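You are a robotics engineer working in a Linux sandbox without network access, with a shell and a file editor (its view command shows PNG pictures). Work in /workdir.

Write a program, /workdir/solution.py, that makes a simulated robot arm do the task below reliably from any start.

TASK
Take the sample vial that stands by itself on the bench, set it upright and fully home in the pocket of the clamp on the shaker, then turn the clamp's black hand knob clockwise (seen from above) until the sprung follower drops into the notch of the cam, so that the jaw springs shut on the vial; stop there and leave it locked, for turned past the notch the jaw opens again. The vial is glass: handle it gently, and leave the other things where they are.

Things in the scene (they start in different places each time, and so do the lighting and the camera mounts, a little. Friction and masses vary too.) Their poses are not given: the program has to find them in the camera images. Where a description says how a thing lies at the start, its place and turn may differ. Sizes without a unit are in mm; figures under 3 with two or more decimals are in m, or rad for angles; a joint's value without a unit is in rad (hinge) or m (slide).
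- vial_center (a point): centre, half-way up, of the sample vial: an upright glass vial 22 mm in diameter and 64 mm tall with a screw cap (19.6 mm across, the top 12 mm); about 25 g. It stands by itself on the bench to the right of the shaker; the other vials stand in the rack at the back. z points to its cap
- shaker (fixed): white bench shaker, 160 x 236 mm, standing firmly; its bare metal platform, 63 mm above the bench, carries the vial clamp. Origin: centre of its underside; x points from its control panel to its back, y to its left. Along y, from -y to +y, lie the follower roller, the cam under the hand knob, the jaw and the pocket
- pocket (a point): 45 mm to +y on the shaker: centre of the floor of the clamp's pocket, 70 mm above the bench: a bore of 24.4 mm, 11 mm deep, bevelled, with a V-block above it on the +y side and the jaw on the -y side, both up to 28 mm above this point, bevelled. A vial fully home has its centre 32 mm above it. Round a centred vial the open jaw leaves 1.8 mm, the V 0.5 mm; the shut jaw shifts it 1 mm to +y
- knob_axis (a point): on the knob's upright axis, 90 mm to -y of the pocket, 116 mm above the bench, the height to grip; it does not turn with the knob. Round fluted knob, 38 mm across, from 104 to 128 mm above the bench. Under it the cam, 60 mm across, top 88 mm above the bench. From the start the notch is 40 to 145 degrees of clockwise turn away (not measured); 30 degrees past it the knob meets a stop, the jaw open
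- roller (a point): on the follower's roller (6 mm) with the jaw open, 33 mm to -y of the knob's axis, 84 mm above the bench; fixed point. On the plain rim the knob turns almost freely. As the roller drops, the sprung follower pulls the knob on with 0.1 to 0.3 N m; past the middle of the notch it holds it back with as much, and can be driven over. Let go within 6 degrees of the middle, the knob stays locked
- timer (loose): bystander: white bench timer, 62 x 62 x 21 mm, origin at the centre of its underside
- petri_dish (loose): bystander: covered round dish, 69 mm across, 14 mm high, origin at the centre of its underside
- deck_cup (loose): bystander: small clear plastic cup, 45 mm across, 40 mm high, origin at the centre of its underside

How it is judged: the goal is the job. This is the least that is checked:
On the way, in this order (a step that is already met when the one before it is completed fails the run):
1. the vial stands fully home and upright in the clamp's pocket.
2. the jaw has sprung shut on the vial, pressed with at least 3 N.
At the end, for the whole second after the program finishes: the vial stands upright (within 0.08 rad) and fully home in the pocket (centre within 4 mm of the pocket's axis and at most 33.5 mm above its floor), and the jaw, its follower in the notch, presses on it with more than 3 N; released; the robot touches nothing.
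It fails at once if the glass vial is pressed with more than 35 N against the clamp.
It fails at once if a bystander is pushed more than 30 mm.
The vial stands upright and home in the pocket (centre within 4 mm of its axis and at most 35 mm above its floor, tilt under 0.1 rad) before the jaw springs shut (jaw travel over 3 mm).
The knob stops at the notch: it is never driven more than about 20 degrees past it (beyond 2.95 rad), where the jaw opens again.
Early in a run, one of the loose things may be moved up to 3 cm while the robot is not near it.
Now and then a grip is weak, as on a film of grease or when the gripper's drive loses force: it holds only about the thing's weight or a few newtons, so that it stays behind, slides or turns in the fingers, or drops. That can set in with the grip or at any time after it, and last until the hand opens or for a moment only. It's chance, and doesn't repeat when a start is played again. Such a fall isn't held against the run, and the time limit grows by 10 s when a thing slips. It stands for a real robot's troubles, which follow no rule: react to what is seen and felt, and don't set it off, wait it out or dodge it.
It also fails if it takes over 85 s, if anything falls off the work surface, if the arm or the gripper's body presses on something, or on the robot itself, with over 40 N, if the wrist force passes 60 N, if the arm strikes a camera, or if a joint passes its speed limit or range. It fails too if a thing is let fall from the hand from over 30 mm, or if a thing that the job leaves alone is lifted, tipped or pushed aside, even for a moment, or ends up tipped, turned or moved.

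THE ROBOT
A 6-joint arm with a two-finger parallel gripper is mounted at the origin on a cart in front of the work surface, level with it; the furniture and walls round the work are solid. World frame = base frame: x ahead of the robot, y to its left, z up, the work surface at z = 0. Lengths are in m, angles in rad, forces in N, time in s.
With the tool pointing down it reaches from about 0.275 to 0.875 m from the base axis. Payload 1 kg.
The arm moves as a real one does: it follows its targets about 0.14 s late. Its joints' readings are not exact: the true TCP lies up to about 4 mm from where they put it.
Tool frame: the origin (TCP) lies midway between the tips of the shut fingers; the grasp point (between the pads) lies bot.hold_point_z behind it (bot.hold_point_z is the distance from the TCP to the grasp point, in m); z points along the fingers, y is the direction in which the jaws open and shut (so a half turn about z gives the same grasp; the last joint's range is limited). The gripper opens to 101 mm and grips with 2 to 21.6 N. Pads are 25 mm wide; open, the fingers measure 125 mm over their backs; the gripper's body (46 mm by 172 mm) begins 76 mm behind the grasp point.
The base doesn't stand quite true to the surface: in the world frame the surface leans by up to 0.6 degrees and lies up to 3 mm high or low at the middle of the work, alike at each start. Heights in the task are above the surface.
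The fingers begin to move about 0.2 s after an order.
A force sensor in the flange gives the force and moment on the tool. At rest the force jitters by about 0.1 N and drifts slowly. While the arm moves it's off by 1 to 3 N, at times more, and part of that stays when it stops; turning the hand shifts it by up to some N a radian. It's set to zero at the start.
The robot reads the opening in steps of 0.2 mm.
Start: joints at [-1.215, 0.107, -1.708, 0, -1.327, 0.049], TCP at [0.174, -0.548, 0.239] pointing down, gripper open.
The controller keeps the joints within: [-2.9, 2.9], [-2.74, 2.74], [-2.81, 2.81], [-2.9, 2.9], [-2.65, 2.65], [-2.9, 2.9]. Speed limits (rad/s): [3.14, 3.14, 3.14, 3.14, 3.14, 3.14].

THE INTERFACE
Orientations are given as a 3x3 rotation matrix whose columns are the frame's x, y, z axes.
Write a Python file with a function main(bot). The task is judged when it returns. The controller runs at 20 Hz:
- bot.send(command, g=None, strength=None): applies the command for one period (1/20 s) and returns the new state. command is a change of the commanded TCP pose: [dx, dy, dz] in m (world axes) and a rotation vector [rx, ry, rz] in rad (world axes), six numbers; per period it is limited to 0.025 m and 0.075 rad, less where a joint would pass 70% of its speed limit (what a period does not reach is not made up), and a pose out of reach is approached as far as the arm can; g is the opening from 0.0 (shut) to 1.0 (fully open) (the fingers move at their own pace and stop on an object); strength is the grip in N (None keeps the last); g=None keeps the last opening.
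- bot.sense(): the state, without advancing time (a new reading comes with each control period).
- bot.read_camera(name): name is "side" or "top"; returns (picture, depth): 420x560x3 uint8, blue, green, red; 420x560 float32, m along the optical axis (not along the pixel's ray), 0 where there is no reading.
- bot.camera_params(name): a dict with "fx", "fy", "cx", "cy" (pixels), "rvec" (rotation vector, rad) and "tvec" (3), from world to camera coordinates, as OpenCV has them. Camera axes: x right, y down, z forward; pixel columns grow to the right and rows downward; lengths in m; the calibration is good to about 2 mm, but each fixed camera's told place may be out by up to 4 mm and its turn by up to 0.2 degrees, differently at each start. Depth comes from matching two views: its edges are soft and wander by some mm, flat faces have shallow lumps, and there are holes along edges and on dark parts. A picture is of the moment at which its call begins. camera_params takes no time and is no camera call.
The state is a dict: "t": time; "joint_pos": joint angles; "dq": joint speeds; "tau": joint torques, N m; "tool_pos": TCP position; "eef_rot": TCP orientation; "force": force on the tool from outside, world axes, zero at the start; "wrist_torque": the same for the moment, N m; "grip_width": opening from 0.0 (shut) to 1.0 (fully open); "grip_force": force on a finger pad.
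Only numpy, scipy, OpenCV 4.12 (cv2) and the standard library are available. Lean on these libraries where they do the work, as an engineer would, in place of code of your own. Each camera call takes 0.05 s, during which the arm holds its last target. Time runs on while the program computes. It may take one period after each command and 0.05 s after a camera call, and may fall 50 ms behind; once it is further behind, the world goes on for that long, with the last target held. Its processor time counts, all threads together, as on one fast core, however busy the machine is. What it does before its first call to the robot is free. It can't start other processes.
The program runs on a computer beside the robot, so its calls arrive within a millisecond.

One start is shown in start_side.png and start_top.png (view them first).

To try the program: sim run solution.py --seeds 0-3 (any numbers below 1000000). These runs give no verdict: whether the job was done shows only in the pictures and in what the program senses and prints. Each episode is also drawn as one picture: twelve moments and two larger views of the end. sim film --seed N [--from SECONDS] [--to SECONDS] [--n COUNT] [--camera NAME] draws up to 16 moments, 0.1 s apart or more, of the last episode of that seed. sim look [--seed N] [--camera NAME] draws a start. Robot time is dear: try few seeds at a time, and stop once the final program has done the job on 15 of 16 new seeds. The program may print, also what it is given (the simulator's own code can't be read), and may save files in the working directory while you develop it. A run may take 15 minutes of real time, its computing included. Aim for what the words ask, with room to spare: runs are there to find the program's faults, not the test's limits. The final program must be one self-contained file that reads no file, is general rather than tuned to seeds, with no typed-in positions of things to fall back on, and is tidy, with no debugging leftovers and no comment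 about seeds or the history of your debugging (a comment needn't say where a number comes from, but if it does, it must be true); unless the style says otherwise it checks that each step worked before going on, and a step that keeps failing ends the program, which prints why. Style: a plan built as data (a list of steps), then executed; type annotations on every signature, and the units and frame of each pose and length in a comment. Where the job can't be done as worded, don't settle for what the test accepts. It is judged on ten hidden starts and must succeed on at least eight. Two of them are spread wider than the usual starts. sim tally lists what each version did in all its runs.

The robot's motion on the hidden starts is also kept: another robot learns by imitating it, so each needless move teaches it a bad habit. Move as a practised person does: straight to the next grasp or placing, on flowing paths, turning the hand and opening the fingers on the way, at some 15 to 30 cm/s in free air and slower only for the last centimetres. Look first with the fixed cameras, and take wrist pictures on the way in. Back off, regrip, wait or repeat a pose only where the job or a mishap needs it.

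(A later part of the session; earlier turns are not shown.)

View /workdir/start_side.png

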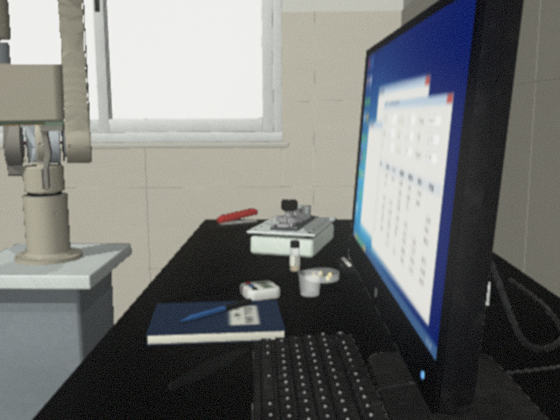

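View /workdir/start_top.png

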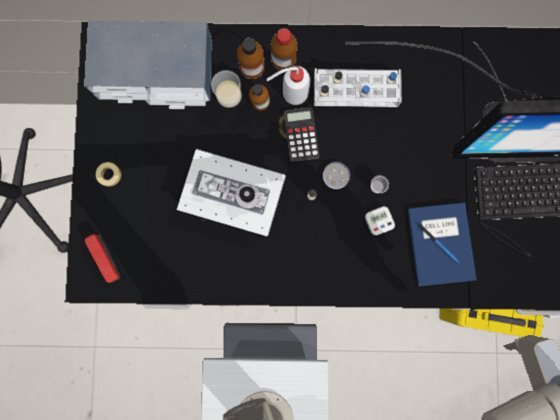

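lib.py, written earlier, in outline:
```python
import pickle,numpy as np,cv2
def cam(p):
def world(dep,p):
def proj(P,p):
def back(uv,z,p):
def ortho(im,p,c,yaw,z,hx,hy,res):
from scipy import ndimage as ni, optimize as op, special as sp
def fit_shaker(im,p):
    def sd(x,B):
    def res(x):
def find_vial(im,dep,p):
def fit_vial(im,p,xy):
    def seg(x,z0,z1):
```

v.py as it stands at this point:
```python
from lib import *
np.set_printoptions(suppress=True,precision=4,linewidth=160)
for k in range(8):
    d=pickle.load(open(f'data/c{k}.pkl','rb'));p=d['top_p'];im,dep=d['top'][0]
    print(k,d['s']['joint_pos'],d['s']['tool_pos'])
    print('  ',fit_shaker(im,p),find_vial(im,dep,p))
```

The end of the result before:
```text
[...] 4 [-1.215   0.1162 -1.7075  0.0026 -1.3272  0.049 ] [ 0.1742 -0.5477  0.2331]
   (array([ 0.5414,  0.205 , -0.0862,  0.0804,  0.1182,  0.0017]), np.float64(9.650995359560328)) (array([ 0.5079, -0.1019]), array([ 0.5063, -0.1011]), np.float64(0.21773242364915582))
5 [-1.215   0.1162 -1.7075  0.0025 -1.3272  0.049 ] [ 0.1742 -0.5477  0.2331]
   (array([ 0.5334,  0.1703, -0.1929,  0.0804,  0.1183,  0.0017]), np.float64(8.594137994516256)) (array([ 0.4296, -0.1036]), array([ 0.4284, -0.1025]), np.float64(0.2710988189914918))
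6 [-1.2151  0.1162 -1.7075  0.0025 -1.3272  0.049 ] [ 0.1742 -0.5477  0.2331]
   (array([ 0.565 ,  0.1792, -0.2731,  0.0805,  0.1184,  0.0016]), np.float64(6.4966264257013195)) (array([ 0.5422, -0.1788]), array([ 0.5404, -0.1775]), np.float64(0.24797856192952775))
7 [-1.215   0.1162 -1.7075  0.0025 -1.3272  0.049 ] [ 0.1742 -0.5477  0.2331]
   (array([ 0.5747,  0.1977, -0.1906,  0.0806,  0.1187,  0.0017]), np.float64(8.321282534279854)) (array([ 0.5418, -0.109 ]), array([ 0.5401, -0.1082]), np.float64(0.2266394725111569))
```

```bash
cd /workdir; mkdir -p logs; cat > ex.py <<'E'
import sys;sys.path.insert(0,'/workdir')
from lib import *
from scipy.spatial.transform import Rotation as Ro
def down(y): return Ro.from_euler('z',y)*Ro.from_euler('x',np.pi)
def main(bot):
    L=[];F={}
    p=bot.camera_params('top');ps=bot.camera_params('side');im,dep=bot.read_camera('top')
    sh,_=fit_shaker(im,p);v=find_vial(im,dep,p)[0]
    s=bot.sense();cur=dict(p=np.array([.174,-.548,.239]),R=Ro.from_matrix(s['eef_rot']),s=s,y=-1.265)
    cur['R']=down(-1.264)
    def step(P,y,tag,g=None,st=None):
        R=down(y)
        s=bot.send(np.r_[P-cur['p'],(R*cur['R'].inv()).as_rotvec()],g,st)
        cur.update(p=np.array(P),R=R,s=s,y=y);L.append(dict(s,cmd=np.array(P),yaw=y,tag=tag));return s
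    def move(P,y,T,tag,g=None,stop=None):
        a=cur['p'].copy();y0=cur['y'];n=int(T*20)
        for i in range(1,n+1):
            u=i/n;u=u*u*(3-2*u) if stop is None else u
            s=step(a+(np.array(P)-a)*u,y0+(y-y0)*u,tag,g)
            if stop and stop(s):return
    def hold(T,tag,g=None,st=None):
        for i in range(int(T*20)):step(cur['p'],cur['y'],tag,g,st)
    def fix(P,tag):
        hold(.5,tag);move(cur['p']+np.array(P)-cur['s']['tool_pos'],cur['y'],.3,tag);hold(.4,tag)
    def snap(n):F[n]=(bot.read_camera('top'),bot.read_camera('side'),cur['s'])
    snap('start')
    Y=-np.pi/2
    move([*v,.11],Y,3,'tovial',.5);fix([*v,.10],'fix');snap('above')
    move(cur['p']-[0,0,.062],Y,1,'down');hold(.5,'h');snap('pre')
    hold(1.2,'close',0,15);snap('grip')
    move(cur['p']+[0,0,.125],Y,1,'lift');hold(.4,'h');snap('lift')
    e=np.array([-np.sin(sh[2]),np.cos(sh[2])]);pk=sh[:2]+.045*e;kn=sh[:2]-.045*e
    move([*pk,.17],Y,2,'carry');fix([*pk,.15],'fix');snap('over')
    f0=cur['s']['force']
    move(cur['p']-[0,0,.05],Y,4,'ins',stop=lambda s:np.linalg.norm(s['force']-f0)>7);hold(.6,'h');snap('in')
    if cur['s']['tool_pos'][2]<.116:
        hold(.8,'open',.55);move(cur['p']+[0,0,.05],Y,.8,'up');
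        move([*kn,.16],1.4,3,'toknob',.65);fix([*kn,.145],'fix');snap('overk')
        move(cur['p']-[0,0,.04],1.4,1,'down');hold(.5,'h');hold(1.2,'close',0,21);snap('knob')
        f0=cur['s']['force']
        move(cur['p'],1.4-2.9,10,'turn',stop=lambda s:abs(s['wrist_torque'][2])>.7 or np.linalg.norm(s['force'])>30);hold(.5,'h');hold(.8,'open',.65)
        move(cur['p']+[0,0,.1],cur['y'],1,'up');move(cur['p']+[-.15,-.2,0],cur['y'],1.5,'up');snap('end')
    pickle.dump(dict(L=L,F=F,p=p,ps=ps,sh=sh,v=v),open('/workdir/logs/ex.pkl','wb'))
E
sim run ex.py --seeds 0
cat > pl.py <<'E'
import pickle,sys,numpy as np
from scipy.spatial.transform import Rotation as Ro
np.set_printoptions(suppress=True,precision=2,linewidth=220,floatmode='fixed',sign=' ')
d=pickle.load(open(sys.argv[1],'rb'))
for s in d['L'][::int(sys.argv[2])]:
    R=s['eef_rot']
    print(f"{s['t']:.2f} {s['tag']:6}",(s['tool_pos']*1e3).round(1),(s['tool_pos']-s['cmd'])*1e3,f"{np.degrees(s['yaw']):.1f} {np.degrees(np.arctan2(R[1,0],R[0,0])):.1f}",R[:2,2]*1e3,s['force'],s['wrist_torque'],f"{s['grip_width']*101:.1f} {s['grip_force']:.1f}")
E
python3 pl.py logs/ex.pkl 4
```

```text
seed 0: ran (36.2 s)
  peaks (forces smoothed over 0.04 s; joint_speed as a share of its limit): {'wrist_N': 9.22, 'joint_speed': 0.82}
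seed 0 drawn, picture: /workdir/pics/film_9_0.png
1 run
0.20 tovial [ 174.30 -547.70  233.00] [ 0.05  0.01 -5.88] -72.5 -72.5 [-0.77  9.43] [-0.49  0.05 -0.15] [ 0.00  0.01  0.01] 101.0 0.0
0.40 tovial [ 175.90 -546.50  234.50] [-5.08 -4.78 -1.96] -72.8 -72.7 [-0.86  5.42] [-0.75 -0.26  0.22] [-0.02  0.02  0.00] 97.9 0.0
0.60 tovial [ 185.70 -537.70  233.60] [-9.77 -8.97  2.40] -73.5 -73.1 [ 0.16  1.15] [-0.94 -0.58 -0.32] [-0.04  0.03 -0.01] 71.4 0.0
0.80 tovial [ 202.90 -522.20  228.10] [-13.70 -12.42   4.67] -74.6 -73.9 [ 0.40 -0.22] [-0.79 -0.06 -0.69] [-0.01  0.02  0.01] 51.4 0.0
1.00 tovial [ 226.10 -501.40  219.90] [-16.93 -15.37   6.12] -75.9 -75.1 [ 0.59 -0.48] [ 0.06 -0.12 -1.05] [-0.01  0.01  0.02] 50.4 0.0
1.20 tovial [ 254.20 -476.30  209.90] [-19.39 -17.70   7.28] -77.4 -76.4 [ 0.84 -0.77] [ 1.17  0.72 -0.77] [-0.01 -0.02  0.00] 50.4 0.0
1.40 tovial [ 285.90 -448.00  198.60] [-21.09 -19.30   8.09] -79.1 -78.0 [ 1.09 -0.94] [ 0.31  1.36 -0.86] [-0.01 -0.01 -0.00] 50.4 0.0
1.60 tovial [ 319.90 -417.50  186.30] [-21.99 -20.17   8.55] -80.8 -79.7 [ 1.39 -1.06] [ 0.68  0.80 -0.05] [-0.00 -0.01 -0.01] 50.4 0.0
1.80 tovial [ 355.20 -386.20  174.30] [-21.99 -20.43   9.44] -82.5 -81.4 [ 2.51 -1.96] [-0.09  0.08 -0.63] [-0.02 -0.03 -0.02] 50.4 0.0
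2.00 tovial [ 390.10 -354.70  161.50] [-21.32 -19.75   9.12] -84.3 -83.1 [ 2.57 -1.60] [ 0.97 -0.67 -0.08] [-0.01 -0.05  0.01] 50.4 0.0
2.20 tovial [ 422.60 -323.70  147.80] [-20.98 -17.58   7.14] -85.8 -84.8 [ 0.22  0.36] [-0.36 -0.78 -0.27] [ 0.01 -0.03 -0.01] 50.4 0.0
2.40 tovial [ 453.60 -296.00  136.50] [-18.67 -15.58   6.35] -87.3 -86.3 [ 0.32  0.26] [ 1.43 -0.64 -1.17] [-0.01 -0.05  0.02] 50.4 0.0
2.60 tovial [ 480.50 -271.70  126.40] [-15.72 -12.71   4.96] -88.4 -87.6 [-0.14  0.50] [ 1.09 -1.50 -0.53] [-0.01 -0.06 -0.01] 50.4 0.0
2.80 tovial [ 502.20 -251.90  118.20] [-11.92  -9.10   3.31] -89.3 -88.7 [-0.54  0.68] [ 2.50 -0.76 -1.36] [-0.02 -0.06  0.01] 50.4 0.0
3.00 tovial [ 517.90 -238.60  112.60] [-6.98 -5.37  1.62] -89.9 -89.5 [-0.39  0.46] [ 1.34 -1.89 -0.12] [-0.00 -0.08 -0.01] 50.4 0.0
3.20 fix    [ 525.70 -232.00  109.80] [-1.76 -1.15 -0.23] -90.0 -89.9 [-0.33  0.26] [ 1.60 -1.02 -0.32] [-0.01 -0.07 -0.00] 50.4 0.0
3.40 fix    [ 526.90 -231.40  109.60] [-0.55 -0.51 -0.35] -90.0 -90.0 [ 0.03 -0.16] [ 1.48 -0.89 -0.07] [-0.04 -0.05 -0.01] 50.4 0.0
3.60 fix    [ 527.00 -231.30  109.60] [-0.48 -0.42 -0.40] -90.0 -90.0 [ 0.01 -0.15] [ 1.22 -0.71 -0.34] [-0.01 -0.05  0.00] 50.4 0.0
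3.80 fix    [ 527.50 -231.30  109.20] [-0.14 -0.63  3.99] -90.0 -90.0 [ 1.06 -0.60] [ 1.57 -0.97  0.12] [-0.00 -0.03  0.01] 50.4 0.0
4.00 fix    [ 528.00 -231.00  102.40] [ 0.13 -0.52  1.96] -90.0 -90.0 [ 0.68 -0.37] [ 1.25 -0.01 -0.27] [-0.01 -0.07 -0.02] 50.4 0.0
4.20 fix    [ 527.90 -230.90  100.20] [-0.02 -0.35 -0.19] -90.0 -90.0 [ 0.48 -0.40] [ 2.17 -0.52  0.19] [-0.02 -0.06  0.02] 50.4 0.0
4.50 down   [ 527.70 -230.80  100.00] [-0.17 -0.28  0.05] -90.0 -90.0 [ 0.23 -0.28] [ 2.17 -0.57 -0.39] [-0.01 -0.08 -0.01] 50.4 0.0
4.70 down   [ 528.40 -231.00   97.70] [ 0.51 -0.53  6.93] -90.0 -90.0 [ 2.34 -1.09] [ 1.77 -0.90  0.60] [-0.01 -0.08  0.00] 50.4 0.0
4.90 down   [ 527.60 -230.70   84.20] [-0.32 -0.18 10.13] -90.0 -90.0 [ 0.05 -0.04] [ 2.33 -0.97  0.37] [ 0.00 -0.06  0.01] 50.4 0.0
5.10 down   [ 527.40 -230.60   66.30] [-0.48 -0.12 10.42] -90.0 -90.0 [-0.66  0.22] [ 0.93 -0.43 -0.86] [-0.00 -0.08 -0.01] 50.4 0.0
5.30 down   [ 527.30 -230.60   49.40] [-0.59 -0.06  7.20] -90.0 -90.0 [-0.98  0.39] [ 2.67 -0.72 -0.66] [-0.01 -0.10  0.00] 50.4 0.0
5.50 h      [ 527.20 -230.50   39.20] [-0.70 -0.02  0.83] -90.0 -90.0 [-1.14  0.46] [ 1.58 -0.89 -0.45] [-0.01 -0.08  0.01] 50.4 0.0
5.70 h      [ 528.00 -230.80   38.50] [ 0.04 -0.32  0.05] -90.0 -90.0 [ 0.90 -0.41] [ 1.78 -0.61 -0.07] [-0.03 -0.07 -0.01] 50.4 0.0
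5.90 h      [ 527.90 -230.80   38.30] [-0.04 -0.27 -0.11] -90.0 -90.0 [ 0.74 -0.33] [ 1.94 -0.72  0.01] [-0.01 -0.07  0.00] 50.4 0.0
6.20 close  [ 527.60 -230.70   38.00] [-0.27 -0.18 -0.43] -90.0 -90.0 [ 0.19 -0.07] [ 2.02 -0.35 -0.20] [-0.01 -0.08  0.01] 50.4 0.0
6.40 close  [ 527.60 -230.70   37.90] [-0.31 -0.16 -0.48] -90.0 -90.0 [ 0.10 -0.02] [ 1.97 -0.51 -0.38] [-0.01 -0.08  0.01] 35.0 0.0
6.60 close  [ 527.70 -230.70   38.00] [-0.23 -0.16 -0.46] -90.0 -90.0 [ 0.26 -0.06] [ 1.95 -0.45  0.25] [-0.02 -0.09  0.01] 20.3 14.7
6.80 close  [ 527.70 -230.70   38.00] [-0.24 -0.19 -0.43] -90.0 -90.0 [ 0.27 -0.10] [ 1.81 -0.23  0.01] [-0.00 -0.07 -0.01] 20.3 14.7
7.00 close  [ 527.70 -230.70   38.00] [-0.25 -0.18 -0.44] -90.0 -90.0 [ 0.27 -0.08] [ 1.77  0.02 -0.10] [ 0.00 -0.07  0.00] 20.3 14.7
7.20 close  [ 527.70 -230.70   38.00] [-0.24 -0.18 -0.44] -90.0 -90.0 [ 0.27 -0.10] [ 1.82 -0.11 -0.27] [ 0.00 -0.07 -0.00] 20.3 14.7
7.50 lift   [ 527.20 -230.50   38.10] [-0.73  0.01 -7.90] -90.0 -90.0 [-1.09  0.49] [ 2.32 -0.35 -0.40] [-0.01 -0.10 -0.01] 20.3 14.7
7.70 lift   [ 525.50 -229.80   52.80] [ -2.38   0.66 -20.82] -90.0 -90.0 [-4.54  1.96] [ 1.70  0.01 -2.20] [-0.01 -0.07  0.01] 20.3 14.7
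7.90 lift   [ 527.60 -230.60   86.90] [ -0.30  -0.12 -23.35] -90.0 -90.0 [ 0.46  0.04] [ 2.04  0.61 -0.12] [ 0.01 -0.06 -0.01] 20.3 14.7
8.10 lift   [ 528.00 -230.70  123.70] [  0.05  -0.23 -20.16] -90.0 -90.0 [ 2.09 -0.54] [ 2.12 -0.42 -0.18] [-0.02 -0.07 -0.00] 20.3 14.7
8.30 lift   [ 528.20 -230.80  152.90] [ 0.33 -0.31 -9.63] -90.0 -90.0 [ 3.14 -0.95] [ 2.56 -0.92 -0.32] [-0.01 -0.07 -0.01] 20.3 14.7
8.50 h      [ 527.70 -230.60  162.30] [-0.20 -0.10 -1.10] -90.0 -90.0 [ 0.97 -0.03] [ 2.39 -0.40 -0.58] [-0.01 -0.09 -0.01] 20.3 14.7
8.70 h      [ 527.20 -230.50  162.30] [-0.71  0.03 -1.11] -90.0 -90.0 [-0.91  0.48] [ 2.04 -0.77 -0.54] [-0.02 -0.07 -0.00] 20.3 14.7
9.00 carry  [ 527.40 -230.20  162.60] [-1.51 -5.99 -0.91] -90.0 -90.1 [-0.83 -0.12] [ 1.59 -1.42 -0.42] [-0.06 -0.04 -0.01] 20.3 14.7
9.20 carry  [ 530.70 -216.50  164.20] [ -2.45 -18.07   0.21] -90.0 -90.1 [ 1.41 -1.00] [ 2.09 -2.28 -0.82] [-0.08 -0.07  0.00] 20.3 14.7
9.40 carry  [ 535.50 -184.10  164.10] [ -4.35 -26.79  -0.54] -90.0 -90.0 [ 0.33 -0.43] [ 0.49 -1.63  0.79] [-0.06 -0.04 -0.01] 20.3 14.7
9.60 carry  [ 543.10 -138.70  165.10] [ -5.21 -33.17  -0.45] -90.0 -90.0 [ 0.81 -0.41] [ 3.71 -2.40  1.45] [-0.07 -0.08 -0.01] 20.3 14.7
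9.80 carry  [552.20 -84.40 166.10] [ -5.58 -36.64  -0.39] -90.0 -89.9 [ 1.57 -0.34] [ 1.95 -0.79  0.16] [-0.05 -0.09 -0.01] 20.3 14.7
10.00 carry  [560.60 -25.90 166.50] [ -6.77 -37.04  -0.94] -90.0 -89.9 [ 0.44 -0.03] [ 1.88  0.67 -1.43] [-0.02 -0.07 -0.01] 20.3 14.7
10.20 carry  [ 569.90   32.00  167.40] [ -6.55 -34.49  -0.94] -90.0 -89.9 [ 0.26  0.11] [ 1.25  0.30 -1.51] [-0.02 -0.04 -0.01] 20.3 14.7
10.40 carry  [ 578.20   84.80  168.00] [ -5.85 -28.81  -1.10] -90.0 -89.9 [-0.11  0.21] [ 1.30 -0.03  0.18] [ 0.00 -0.07 -0.01] 20.3 14.7
10.60 carry  [ 584.90  127.60  168.40] [ -4.75 -20.05  -1.34] -90.0 -89.9 [-0.70  0.18] [ 2.60 -1.32 -0.26] [-0.02 -0.07 -0.01] 20.3 14.7
10.80 carry  [ 589.90  155.10  168.90] [-2.41 -8.79 -1.10] -90.0 -89.9 [-0.61  0.25] [ 1.14 -1.63 -0.26] [-0.01 -0.08 -0.01] 20.3 14.7
11.00 fix    [ 591.70  163.60  169.20] [-0.73 -1.03 -0.80] -90.0 -90.0 [-0.67 -0.02] [ 2.26 -0.79 -1.09] [-0.02 -0.07  0.02] 20.3 14.7
11.20 fix    [ 592.00  163.80  169.50] [-0.38 -0.79 -0.51] -90.0 -90.1 [-0.21 -0.07] [ 1.77 -0.93 -0.91] [-0.04 -0.05  0.01] 20.3 14.7
11.40 fix    [ 592.10  164.10  169.50] [-0.39 -0.55  0.98] -90.0 -90.0 [-0.13 -0.02] [ 1.53 -1.10 -0.67] [-0.03 -0.05  0.00] 20.3 14.7
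11.60 fix    [ 594.20  165.20  163.90] [  1.47   0.03  11.99] -90.0 -90.0 [ 5.04  1.39] [ 1.53 -0.66  0.80] [-0.01 -0.07 -0.00] 20.3 14.7
11.80 fix    [ 591.00  164.50  148.70] [-1.76 -0.68 -1.73] -90.0 -90.0 [-4.70 -1.43] [ 1.99 -0.50 -0.75] [-0.03 -0.06  0.01] 20.3 14.7
12.00 fix    [ 592.00  164.90  149.20] [-0.78 -0.28 -1.25] -90.0 -90.0 [-1.55 -0.52] [ 2.10 -1.02 -0.99] [-0.03 -0.06  0.02] 20.3 14.7
12.30 ins    [ 592.30  165.00  149.30] [-0.44 -0.19  0.74] -90.0 -90.0 [-0.30 -0.13] [ 1.50 -0.21 -0.84] [-0.03 -0.04 -0.00] 20.3 14.7
12.50 ins    [ 592.90  165.20  148.20] [ 0.18 -0.01  2.09] -90.0 -90.0 [ 1.65  0.43] [ 2.24 -0.07 -0.21] [-0.02 -0.08 -0.00] 20.3 14.7
12.70 ins    [ 592.50  165.10  144.90] [-0.22 -0.13  1.29] -90.0 -90.0 [ 0.41  0.04] [ 2.06 -0.71 -0.19] [-0.01 -0.07  0.00] 20.3 14.7
12.90 ins    [ 592.40  165.00  142.20] [-0.34 -0.17  1.09] -90.0 -90.0 [ 0.03 -0.09] [ 2.00 -0.52 -0.14] [-0.02 -0.08  0.01] 20.3 14.7
13.10 ins    [ 592.40  165.00  139.70] [-0.31 -0.16  1.11] -90.0 -90.0 [ 0.08 -0.09] [ 2.26 -0.21 -0.27] [-0.02 -0.08  0.00] 20.3 14.7
13.30 ins    [ 592.40  165.00  137.20] [-0.33 -0.16  1.09] -90.0 -90.0 [ 0.05 -0.09] [ 2.09 -1.04 -0.57] [-0.03 -0.08 -0.01] 20.3 14.7
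13.50 ins    [ 592.40  165.10  134.70] [-0.34 -0.14  1.08] -90.0 -90.0 [ 0.02 -0.02] [ 1.54 -0.26 -0.10] [-0.01 -0.06  0.00] 20.3 14.7
13.70 ins    [ 592.40  165.10  132.20] [-0.34 -0.14  1.08] -90.0 -90.0 [ 0.00 -0.01] [ 2.05 -0.76 -0.21] [-0.02 -0.07 -0.01] 20.3 14.7
13.90 ins    [ 592.40  165.00  129.70] [-0.39 -0.16  1.09] -90.0 -90.0 [-0.15 -0.09] [ 1.47 -0.50  0.32] [-0.01 -0.05 -0.00] 20.3 14.7
14.10 ins    [ 592.30  165.00  127.10] [-0.49 -0.22  1.01] -90.0 -90.0 [-0.42 -0.18] [ 1.48 -0.30  0.58] [-0.02 -0.04  0.01] 20.3 14.7
14.30 ins    [ 592.20  165.00  124.60] [-0.54 -0.21  1.01] -90.0 -90.0 [-0.53 -0.18] [ 1.65 -0.46  0.14] [-0.05  0.01  0.00] 20.3 14.7
14.50 ins    [ 592.20  165.00  122.10] [-0.56 -0.24  1.01] -90.0 -90.0 [-0.61 -0.24] [ 1.65 -0.50  0.37] [-0.06  0.03 -0.00] 20.3 14.7
14.70 ins    [ 592.20  164.90  119.60] [-0.59 -0.27  1.00] -90.0 -90.0 [-0.71 -0.29] [ 1.51 -0.83 -0.15] [-0.09  0.06  0.01] 20.3 14.7
14.90 ins    [ 592.10  164.90  117.10] [-0.64 -0.28  0.97] -90.0 -90.0 [-0.84 -0.30] [ 1.03 -1.23  0.06] [-0.11  0.08 -0.00] 20.3 14.7
15.10 ins    [ 592.10  164.90  114.60] [-0.68 -0.31  0.97] -90.0 -90.0 [-0.95 -0.35] [ 0.90 -0.62  0.67] [-0.13  0.15  0.01] 20.3 14.7
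15.30 ins    [ 592.00  164.90  112.00] [-0.73 -0.34  0.94] -90.0 -90.0 [-1.09 -0.41] [ 0.78 -1.36  0.22] [-0.15  0.19 -0.01] 20.3 14.7
15.50 ins    [ 592.00  164.80  109.50] [-0.74 -0.37  0.94] -90.0 -90.0 [-1.15 -0.43] [ 0.49 -1.57  0.50] [-0.16  0.25 -0.02] 20.3 14.7
15.70 ins    [ 592.20  164.90  109.00] [-0.55 -0.33  2.90] -90.0 -90.0 [-1.01 -0.55] [-1.07 -1.66  4.28] [-0.23  0.59  0.01] 20.3 14.8
15.90 h      [ 592.40  164.90  108.90] [-0.36 -0.33  3.44] -90.0 -90.0 [-0.80 -0.76] [-2.67 -2.03  7.62] [-0.33  0.96 -0.00] 20.5 14.9
16.10 h      [ 592.40  164.90  108.90] [-0.36 -0.32  3.43] -90.0 -90.0 [-0.74 -0.74] [-2.61 -1.90  7.99] [-0.32  0.95 -0.01] 20.5 14.9
16.30 h      [ 592.40  164.90  108.90] [-0.35 -0.31  3.43] -90.0 -90.0 [-0.73 -0.74] [-2.79 -2.08  7.67] [-0.31  0.95 -0.00] 20.5 14.9
16.60 open   [ 592.40  164.90  108.90] [-0.35 -0.32  3.44] -90.0 -90.0 [-0.73 -0.73] [-2.90 -2.05  8.00] [-0.33  0.97 -0.00] 20.5 14.9
16.80 open   [ 593.60  165.60  104.40] [ 0.79  0.36 -1.11] -90.0 -90.0 [ 3.22  1.75] [ 1.74 -0.38 -0.17] [-0.04  0.00 -0.01] 36.0 0.0
17.00 open   [ 592.80  165.20  104.00] [ 0.01  0.03 -1.46] -90.0 -90.0 [ 0.77  0.60] [ 2.19 -1.04  0.13] [-0.03 -0.08  0.01] 54.8 0.0
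17.20 open   [ 592.40  165.10  103.90] [-0.36 -0.06 -1.53] -90.0 -90.0 [-0.50  0.22] [ 2.27 -0.74 -0.07] [-0.02 -0.10  0.00] 55.5 0.0
17.40 up     [ 591.60  164.90  103.80] [-1.16 -0.28 -6.31] -90.0 -90.0 [-2.93 -0.48] [ 1.93 -0.81 -0.38] [-0.03 -0.08 -0.00] 55.5 0.0
17.60 up     [ 590.90  164.70  112.80] [ -1.88  -0.46 -13.01] -90.0 -90.0 [-4.30 -0.83] [ 1.77 -0.03 -2.22] [-0.02 -0.07 -0.00] 55.5 0.0
17.80 up     [ 592.50  165.20  132.40] [ -0.30  -0.03 -11.46] -90.0 -90.0 [ 0.27  0.38] [ 2.27 -0.65  0.12] [-0.00 -0.08 -0.01] 55.5 0.0
18.00 up     [ 592.80  165.20  148.90] [ 0.03  0.04 -6.02] -90.0 -90.0 [ 1.48  0.58] [ 1.43  0.17 -0.49] [ 0.02 -0.07 -0.01] 55.5 0.0
18.20 toknob [ 592.50  165.10  154.70] [-0.01  0.56 -0.76] -88.8 -89.8 [ 0.72  0.32] [ 1.71 -0.97 -1.06] [-0.02 -0.06 -0.01] 55.5 0.0
18.40 toknob [ 592.40  164.30  155.50] [ 0.81  2.30 -0.10] -83.6 -86.9 [ 1.07  0.44] [ 1.93 -0.07 -0.21] [-0.01 -0.07 -0.02] 64.8 0.0
18.60 toknob [ 591.10  161.00  155.70] [ 1.02  3.35 -0.19] -74.9 -80.5 [ 0.35  0.20] [-0.01  0.86 -0.56] [ 0.01 -0.04  0.00] 65.6 0.0
18.80 toknob [ 589.50  156.10  156.10] [ 1.45  4.28 -0.05] -63.4 -70.8 [ 0.68  0.28] [-0.24  1.63  0.26] [ 0.00 -0.00  0.01] 65.6 0.0
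19.00 toknob [ 587.30  149.90  156.50] [ 1.72  4.99 -0.02] -49.6 -58.4 [ 0.77  0.31] [-1.96 -0.64 -0.52] [ 0.03  0.05  0.00] 65.6 0.0
19.20 toknob [ 584.70  142.70  157.00] [ 1.93  5.49  0.05] -34.1 -44.0 [ 0.89  0.32] [-3.87  0.14  0.89] [ 0.02  0.08  0.01] 65.6 0.0
19.40 toknob [ 581.90  134.70  157.50] [ 2.07  5.81  0.13] -17.6 -28.2 [ 1.06  0.34] [-4.97 -1.18 -1.90] [-0.02  0.17  0.04] 65.6 0.0
19.60 toknob [ 578.90  126.30  158.10] [ 2.15  5.93  0.22] -0.6 -11.5 [ 1.20  0.37] [-5.64 -1.35 -1.30] [-0.06  0.21  0.06] 65.6 0.0
19.80 toknob [ 575.90  117.80  158.60] [ 2.14  5.86  0.32] 16.2 5.5 [ 1.34  0.38] [-7.98 -3.01 -0.60] [-0.11  0.25  0.05] 65.6 0.0
20.00 toknob [ 573.00  109.40  159.20] [ 2.09  5.58  0.43] 32.3 22.0 [ 1.53  0.40] [-7.41 -5.17 -1.06] [-0.19  0.28  0.07] 65.6 0.0
20.20 toknob [ 570.20  101.60  159.70] [ 1.94  5.11  0.54] 47.0 37.6 [ 1.66  0.40] [-8.01 -7.75  0.12] [-0.25  0.26  0.10] 65.6 0.0
20.40 toknob [ 567.70   94.50  160.10] [ 1.73  4.44  0.64] 59.7 51.6 [ 1.79  0.40] [-7.41 -8.69  0.16] [-0.30  0.24  0.12] 65.6 0.0
20.60 toknob [ 565.60   88.60  160.50] [ 1.45  3.59  0.74] 69.9 63.5 [ 1.91  0.39] [ -5.68 -10.29  -0.46] [-0.34  0.21  0.12] 65.6 0.0
20.80 toknob [ 564.00   84.00  160.80] [ 1.08  2.55  0.85] 76.9 72.5 [ 1.98  0.39] [ -6.36 -11.49  -0.22] [-0.39  0.21  0.12] 65.6 0.0
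21.00 toknob [ 563.00   81.20  160.90] [ 0.65  1.30  0.95] 80.1 78.2 [ 2.05  0.39] [ -5.96 -11.61  -0.16] [-0.39  0.17  0.12] 65.6 0.0
21.20 fix    [ 562.50   80.10  160.50] [ 0.16  0.31  0.49] 80.2 80.0 [ 1.53  0.32] [ -5.27 -11.45   0.17] [-0.41  0.19  0.12] 65.6 0.0
21.40 fix    [ 562.20   79.80  160.10] [-0.14  0.01  0.13] 80.2 80.2 [ 1.01  0.20] [ -5.20 -11.08   0.09] [-0.40  0.18  0.12] 65.6 0.0
21.60 fix    [ 562.10   79.70  160.00] [-0.27 -0.11  1.08] 80.2 80.2 [ 0.79  0.18] [ -5.08 -11.33  -0.08] [-0.39  0.17  0.11] 65.6 0.0
21.80 fix    [ 562.80   79.80  154.30] [ 0.31 -0.08  8.15] 80.2 80.2 [ 2.43  0.32] [ -5.05 -11.45   0.50] [-0.39  0.17  0.12] 65.6 0.0
22.00 fix    [ 561.00   79.50  143.70] [-1.51 -0.41 -1.27] 80.2 80.2 [-3.40 -0.63] [ -5.88 -11.53  -0.10] [-0.40  0.19  0.13] 65.6 0.0
22.20 fix    [ 561.70   79.60  143.90] [-0.85 -0.29 -1.14] 80.2 80.2 [-1.41 -0.29] [ -5.46 -11.70  -0.66] [-0.40  0.19  0.11] 65.6 0.0
22.50 down   [ 562.10   79.70  144.10] [-0.46 -0.22  1.47] 80.2 80.2 [-0.17 -0.09] [ -5.48 -11.75  -0.22] [-0.42  0.19  0.13] 65.6 0.0
22.70 down   [ 563.00   79.80  140.00] [ 0.40 -0.06  6.23] 80.2 80.2 [ 1.97  0.27] [ -5.29 -11.54   0.30] [-0.41  0.16  0.13] 65.6 0.0
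22.90 down   [ 562.30   79.70  128.90] [-0.22 -0.18  6.91] 80.2 80.2 [ 0.18 -0.09] [ -5.39 -11.26   0.31] [-0.39  0.19  0.13] 65.6 0.0
23.10 down   [ 562.10   79.60  117.10] [-0.45 -0.23  5.82] 80.2 80.2 [-0.54 -0.22] [ -5.88 -11.20   0.24] [-0.41  0.17  0.13] 65.6 0.0
23.30 down   [ 562.00   79.60  107.90] [-0.51 -0.24  2.59] 80.2 80.2 [-0.67 -0.24] [ -5.30 -11.64   0.39] [-0.40  0.18  0.13] 65.6 0.0
23.50 h      [ 562.20   79.60  104.80] [-0.38 -0.23 -0.27] 80.2 80.2 [-0.19 -0.17] [ -5.40 -11.47  -0.07] [-0.40  0.18  0.12] 65.6 0.0
23.70 h      [ 562.40   79.70  104.80] [-0.19 -0.19 -0.26] 80.2 80.2 [ 0.40 -0.06] [ -5.57 -12.06   0.33] [-0.42  0.19  0.13] 65.6 0.0
23.90 close  [ 562.40   79.70  104.70] [-0.21 -0.18 -0.28] 80.2 80.2 [ 0.41  0.01] [ -5.33 -11.90   0.00] [-0.42  0.19  0.11] 65.6 0.0
24.10 close  [ 562.20   79.70  104.60] [-0.31 -0.18 -0.46] 80.2 80.2 [ 0.11 -0.01] [ -5.35 -12.04  -0.22] [-0.43  0.18  0.13] 62.6 0.0
24.30 close  [ 559.60   80.10  104.40] [-2.98  0.21 -0.58] 80.2 80.1 [-7.10  0.15] [ -8.01 -12.00   0.28] [-0.42  0.65  0.09] 38.4 21.0
24.50 close  [ 559.60   80.10  104.40] [-2.97  0.20 -0.60] 80.2 80.2 [-7.34  0.47] [ -8.02 -11.72   2.31] [-0.29  0.74  0.15] 38.4 21.0
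24.70 close  [ 559.60   80.10  104.40] [-2.97  0.20 -0.61] 80.2 80.2 [-7.45  0.54] [ -8.26 -11.12   2.33] [-0.27  0.74  0.16] 38.4 21.0
24.90 close  [ 559.60   80.10  104.40] [-2.98  0.20 -0.61] 80.2 80.2 [-7.49  0.56] [ -8.14 -11.13   2.51] [-0.26  0.76  0.14] 38.4 21.0
25.20 turn   [ 559.60   80.10  104.40] [-2.96  0.20 -0.59] 79.4 80.2 [-7.44  0.57] [ -8.15 -11.10   2.57] [-0.26  0.76  0.15] 38.4 21.0
25.40 turn   [ 559.70   80.10  104.40] [-2.87  0.18 -0.61] 76.1 78.1 [-6.79  0.28] [ -9.29 -11.00   3.57] [-0.22  1.07  0.19] 38.4 21.0
25.60 turn   [ 559.80   80.00  104.40] [-2.72  0.15 -0.62] 72.7 74.9 [-6.03 -0.22] [-10.56 -11.34   4.25] [-0.22  1.40  0.16] 38.4 21.0
25.80 turn   [ 560.00   80.00  104.40] [-2.59  0.11 -0.62] 69.4 71.5 [-5.70  0.03] [-11.74 -10.43   4.51] [-0.13  1.45  0.14] 38.4 21.0
26.00 turn   [ 560.10   79.90  104.40] [-2.47  0.07 -0.62] 66.1 68.0 [-5.34  0.21] [-11.87 -10.04   5.14] [-0.10  1.48  0.08] 38.4 21.0
26.20 turn   [ 560.20   79.90  104.40] [-2.34  0.02 -0.63] 62.8 64.8 [-4.94 -0.18] [-12.15 -10.71   4.24] [-0.13  1.56  0.11] 38.4 21.0
26.40 turn   [ 560.40   79.80  104.40] [-2.19 -0.03 -0.62] 59.4 61.7 [-4.59 -0.32] [-11.84 -10.44   5.05] [-0.10  1.54  0.24] 38.4 21.0
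26.60 turn   [ 560.50   79.80  104.40] [-2.08 -0.09 -0.63] 56.1 58.4 [-4.27 -0.32] [-12.61  -9.62   5.20] [-0.07  1.57  0.23] 38.4 21.0
26.80 turn   [ 560.60   79.70  104.40] [-1.95 -0.16 -0.62] 52.8 55.0 [-3.96 -0.10] [-12.79  -9.45   5.29] [-0.02  1.57  0.21] 38.4 21.0
27.00 turn   [ 560.70   79.60  104.40] [-1.85 -0.24 -0.63] 49.5 51.6 [-3.68 -0.13] [-13.15  -8.85   5.46] [-0.00  1.56  0.21] 38.4 21.0
27.20 turn   [ 560.80   79.60  104.40] [-1.74 -0.32 -0.63] 46.2 48.2 [-3.37 -0.27] [-13.18  -8.97   5.21] [-0.01  1.54  0.19] 38.4 21.0
27.40 turn   [ 560.90   79.50  104.40] [-1.64 -0.39 -0.63] 42.8 44.8 [-3.07 -0.16] [-12.55  -8.44   5.19] [ 0.03  1.53  0.14] 38.4 21.0
27.60 turn   [ 561.00   79.40  104.40] [-1.54 -0.50 -0.62] 39.5 41.4 [-2.91 -0.03] [-13.23  -7.79   5.22] [ 0.07  1.56  0.11] 38.4 21.0
27.80 turn   [ 561.10   79.30  104.40] [-1.46 -0.60 -0.63] 36.2 38.0 [-2.73 -0.22] [-13.01  -7.51   5.12] [ 0.02  1.55  0.08] 38.4 21.0
28.00 turn   [ 561.20   79.20  104.40] [-1.37 -0.70 -0.63] 32.9 34.9 [-2.47 -0.57] [-12.92  -7.77   5.09] [ 0.04  1.54  0.15] 38.4 21.0
28.20 turn   [ 561.30   79.10  104.40] [-1.27 -0.80 -0.63] 29.5 31.7 [-2.23 -0.73] [-13.58  -7.65   4.50] [ 0.04  1.54  0.22] 38.4 21.0
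28.40 turn   [ 561.40   79.00  104.40] [-1.21 -0.92 -0.63] 26.2 28.2 [-2.17 -0.74] [-13.36  -7.45   5.46] [ 0.03  1.49  0.12] 38.4 21.0
28.60 turn   [ 561.40   78.80  104.40] [-1.16 -1.05 -0.63] 22.9 24.6 [-2.08 -0.61] [-13.00  -6.99   4.31] [ 0.05  1.49 -0.00] 38.4 21.0
28.80 turn   [ 561.40   78.70  104.40] [-1.11 -1.19 -0.64] 19.6 21.3 [-1.95 -0.75] [-13.32  -7.02   5.23] [ 0.05  1.47  0.03] 38.4 21.0
29.00 turn   [ 561.50   78.60  104.40] [-1.05 -1.32 -0.64] 16.2 18.2 [-1.78 -1.08] [-12.57  -6.95   5.47] [ 0.06  1.44  0.11] 38.4 21.0
29.20 turn   [ 561.60   78.40  104.40] [-0.94 -1.43 -0.63] 12.9 15.3 [-1.45 -1.46] [-13.17  -7.12   4.91] [ 0.10  1.42  0.29] 38.4 21.0
29.40 turn   [ 561.70   78.30  104.40] [-0.86 -1.53 -0.64] 9.6 12.5 [-1.19 -2.17] [-13.40  -6.59   4.59] [ 0.13  1.41  0.52] 38.4 21.0
29.60 turn   [ 561.70   78.20  104.40] [-0.87 -1.69 -0.66] 6.3 8.3 [-1.27 -2.01] [-13.60  -5.54   3.88] [ 0.00  1.39  0.14] 38.4 21.0
29.80 turn   [ 561.70   78.10  104.40] [-0.84 -1.82 -0.66] 3.0 5.1 [-1.18 -2.24] [-13.16  -5.05   4.86] [ 0.03  1.34  0.19] 38.4 21.0
30.00 turn   [ 561.70   77.90  104.40] [-0.82 -1.96 -0.66] -0.4 1.8 [-1.15 -2.27] [-12.86  -5.19   4.18] [ 0.01  1.31  0.17] 38.4 21.0
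30.20 turn   [ 561.70   77.80  104.40] [-0.81 -2.10 -0.65] -3.7 -1.6 [-1.14 -2.47] [-12.85  -5.35   4.72] [ 0.01  1.30  0.16] 38.4 21.0
30.40 turn   [ 561.70   77.70  104.40] [-0.83 -2.23 -0.67] -7.0 -5.0 [-1.19 -2.78] [-12.19  -5.15   4.63] [-0.05  1.28  0.14] 38.4 21.0
30.60 turn   [ 561.70   77.50  104.40] [-0.84 -2.38 -0.66] -10.3 -8.4 [-1.29 -2.83] [-12.34  -5.04   4.98] [-0.04  1.26  0.11] 38.4 21.0
30.80 turn   [ 561.70   77.40  104.30] [-0.88 -2.52 -0.67] -13.7 -11.8 [-1.42 -2.83] [-12.46  -4.42   4.83] [-0.03  1.25  0.06] 38.4 21.0
31.00 turn   [ 561.80   77.20  104.30] [-0.76 -2.70 -0.75] -17.0 -13.5 [-1.03 -5.00] [-12.04  -3.91   4.52] [-0.18  1.22  0.72] 38.4 21.0
31.20 h      [ 562.30   76.90  104.20] [-0.25 -2.98 -0.82] -17.0 -15.2 [ 0.30 -6.37] [-10.80  -3.16   4.00] [-0.39  1.12  0.82] 38.4 21.0
31.40 h      [ 562.60   76.80  104.20] [ 0.07 -3.12 -0.82] -17.0 -16.3 [ 0.89 -5.57] [-10.04  -5.04   3.35] [-0.82  1.00  0.80] 38.4 21.0
31.60 open   [ 562.60   76.80  104.20] [ 0.08 -3.13 -0.83] -17.0 -16.4 [ 0.88 -5.51] [-9.81 -5.49  3.11] [-0.91  0.99  0.80] 38.4 21.0
31.80 open   [ 565.70   80.20  103.80] [ 3.14  0.32 -1.20] -17.0 -18.1 [ 10.11   3.23] [-5.43 -2.41  0.30] [-0.21  0.23  0.02] 47.2 0.4
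32.00 open   [ 564.00   81.30  104.10] [ 1.48  1.47 -0.94] -17.0 -17.5 [ 4.48  4.13] [-5.93 -1.25 -0.45] [-0.02  0.20  0.04] 65.1 0.0
32.20 open   [ 563.20   81.20  104.50] [ 0.64  1.28 -0.56] -17.0 -17.2 [ 1.83  3.45] [-5.95 -1.65 -0.23] [-0.05  0.20  0.04] 65.6 0.0
32.40 up     [ 563.00   81.00  105.10] [ 0.43  1.13 -2.77] -17.0 -17.1 [ 1.42  3.26] [-5.79 -1.21 -0.36] [-0.07  0.18  0.03] 65.6 0.0
32.60 up     [ 561.70   80.20  113.00] [ -0.81   0.36 -13.65] -17.0 -17.0 [-1.49  1.13] [-6.24 -2.64 -0.52] [-0.08  0.21  0.05] 65.6 0.0
32.80 up     [ 562.40   80.20  136.90] [ -0.11   0.28 -18.07] -17.0 -17.0 [ 0.73  0.70] [-6.00 -1.87 -0.63] [-0.07  0.21  0.05] 65.6 0.0
33.00 up     [ 562.60   80.10  166.20] [  0.06   0.25 -17.26] -17.0 -17.0 [ 1.57  0.55] [-6.70 -2.01 -0.35] [-0.05  0.19  0.03] 65.6 0.0
33.20 up     [ 562.60   80.10  191.50] [  0.08   0.21 -10.75] -17.0 -17.0 [ 1.77  0.44] [-5.29 -1.28 -0.36] [-0.05  0.22  0.04] 65.6 0.0
33.40 up     [ 562.50   79.90  203.60] [ 1.89  2.55 -1.40] -17.0 -17.0 [ 1.72  0.45] [-5.84 -1.21 -0.01] [-0.04  0.19  0.04] 65.6 0.0
33.60 up     [ 556.30   71.50  204.70] [ 9.38 12.47 -0.28] -17.0 -16.9 [ 0.66  0.38] [-4.49 -1.32 -0.36] [-0.03  0.16  0.04] 65.6 0.0
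33.80 up     [ 538.30   47.70  204.90] [14.68 19.66 -0.15] -17.0 -17.0 [ 0.07  0.07] [-3.91 -2.06  0.73] [-0.03  0.18  0.03] 65.6 0.0
34.00 up     [ 513.00   13.50  205.50] [ 17.94  23.62   0.52] -17.0 -17.0 [ 1.24  0.02] [-5.14 -2.07  1.57] [-0.04  0.19  0.04] 65.6 0.0
34.20 up     [483.90 -25.60 206.10] [ 18.53  24.12   1.03] -17.0 -17.0 [ 2.62 -0.23] [-5.53 -2.08 -1.22] [-0.06  0.17  0.04] 65.6 0.0
34.40 up     [455.00 -64.00 206.30] [ 16.18  21.09   1.33] -17.0 -17.0 [ 3.38 -0.66] [-6.38 -1.99 -0.41] [-0.07  0.20  0.06] 65.6 0.0
34.60 up     [430.90 -95.90 206.50] [ 11.01  14.48   1.44] -17.0 -17.1 [ 3.82 -1.19] [-6.30 -2.75  0.21] [-0.06  0.22  0.04] 65.6 0.0
34.80 up     [ 416.00 -115.80  206.10] [ 3.39  4.37  1.05] -17.0 -17.1 [ 3.20 -1.41] [-6.09 -1.19 -0.45] [-0.08  0.22  0.03] 65.6 0.0
```

View /workdir/pics/film_9_0.png

```bash
cd /workdir; cat > v.py <<'E'
from lib import *
d=pickle.load(open('logs/ex.pkl','rb'))
o=[];o2=[]
for n in ['above','pre','grip','lift','over','in','knob','end']:
    T,S,s=d['F'][n]
    u,v=proj(s['tool_pos'] if n!='end' else np.r_[d['sh'][:2],.1],d['ps']).astype(int)
    o.append(cv2.resize(np.clip(S[0][v-70:v+40,u-45:u+45]*1.5,0,255).astype(np.uint8),None,fx=5,fy=5,interpolation=cv2.INTER_CUBIC))
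    u,v=proj(s['tool_pos'] if n!='end' else np.r_[d['sh'][:2],.1],d['p']).astype(int)
    o2.append(cv2.resize(T[0][v-75:v+75,u-75:u+75],None,fx=3,fy=3,interpolation=cv2.INTER_CUBIC))
cv2.imwrite('pics/a.png',np.vstack([np.hstack(o[:4]),np.hstack(o[4:])]))
cv2.imwrite('pics/b.png',np.vstack([np.hstack(o2[:4]),np.hstack(o2[4:])]))
E
python3 v.py
```

View /workdir/pics/a.png

View /workdir/pics/b.png

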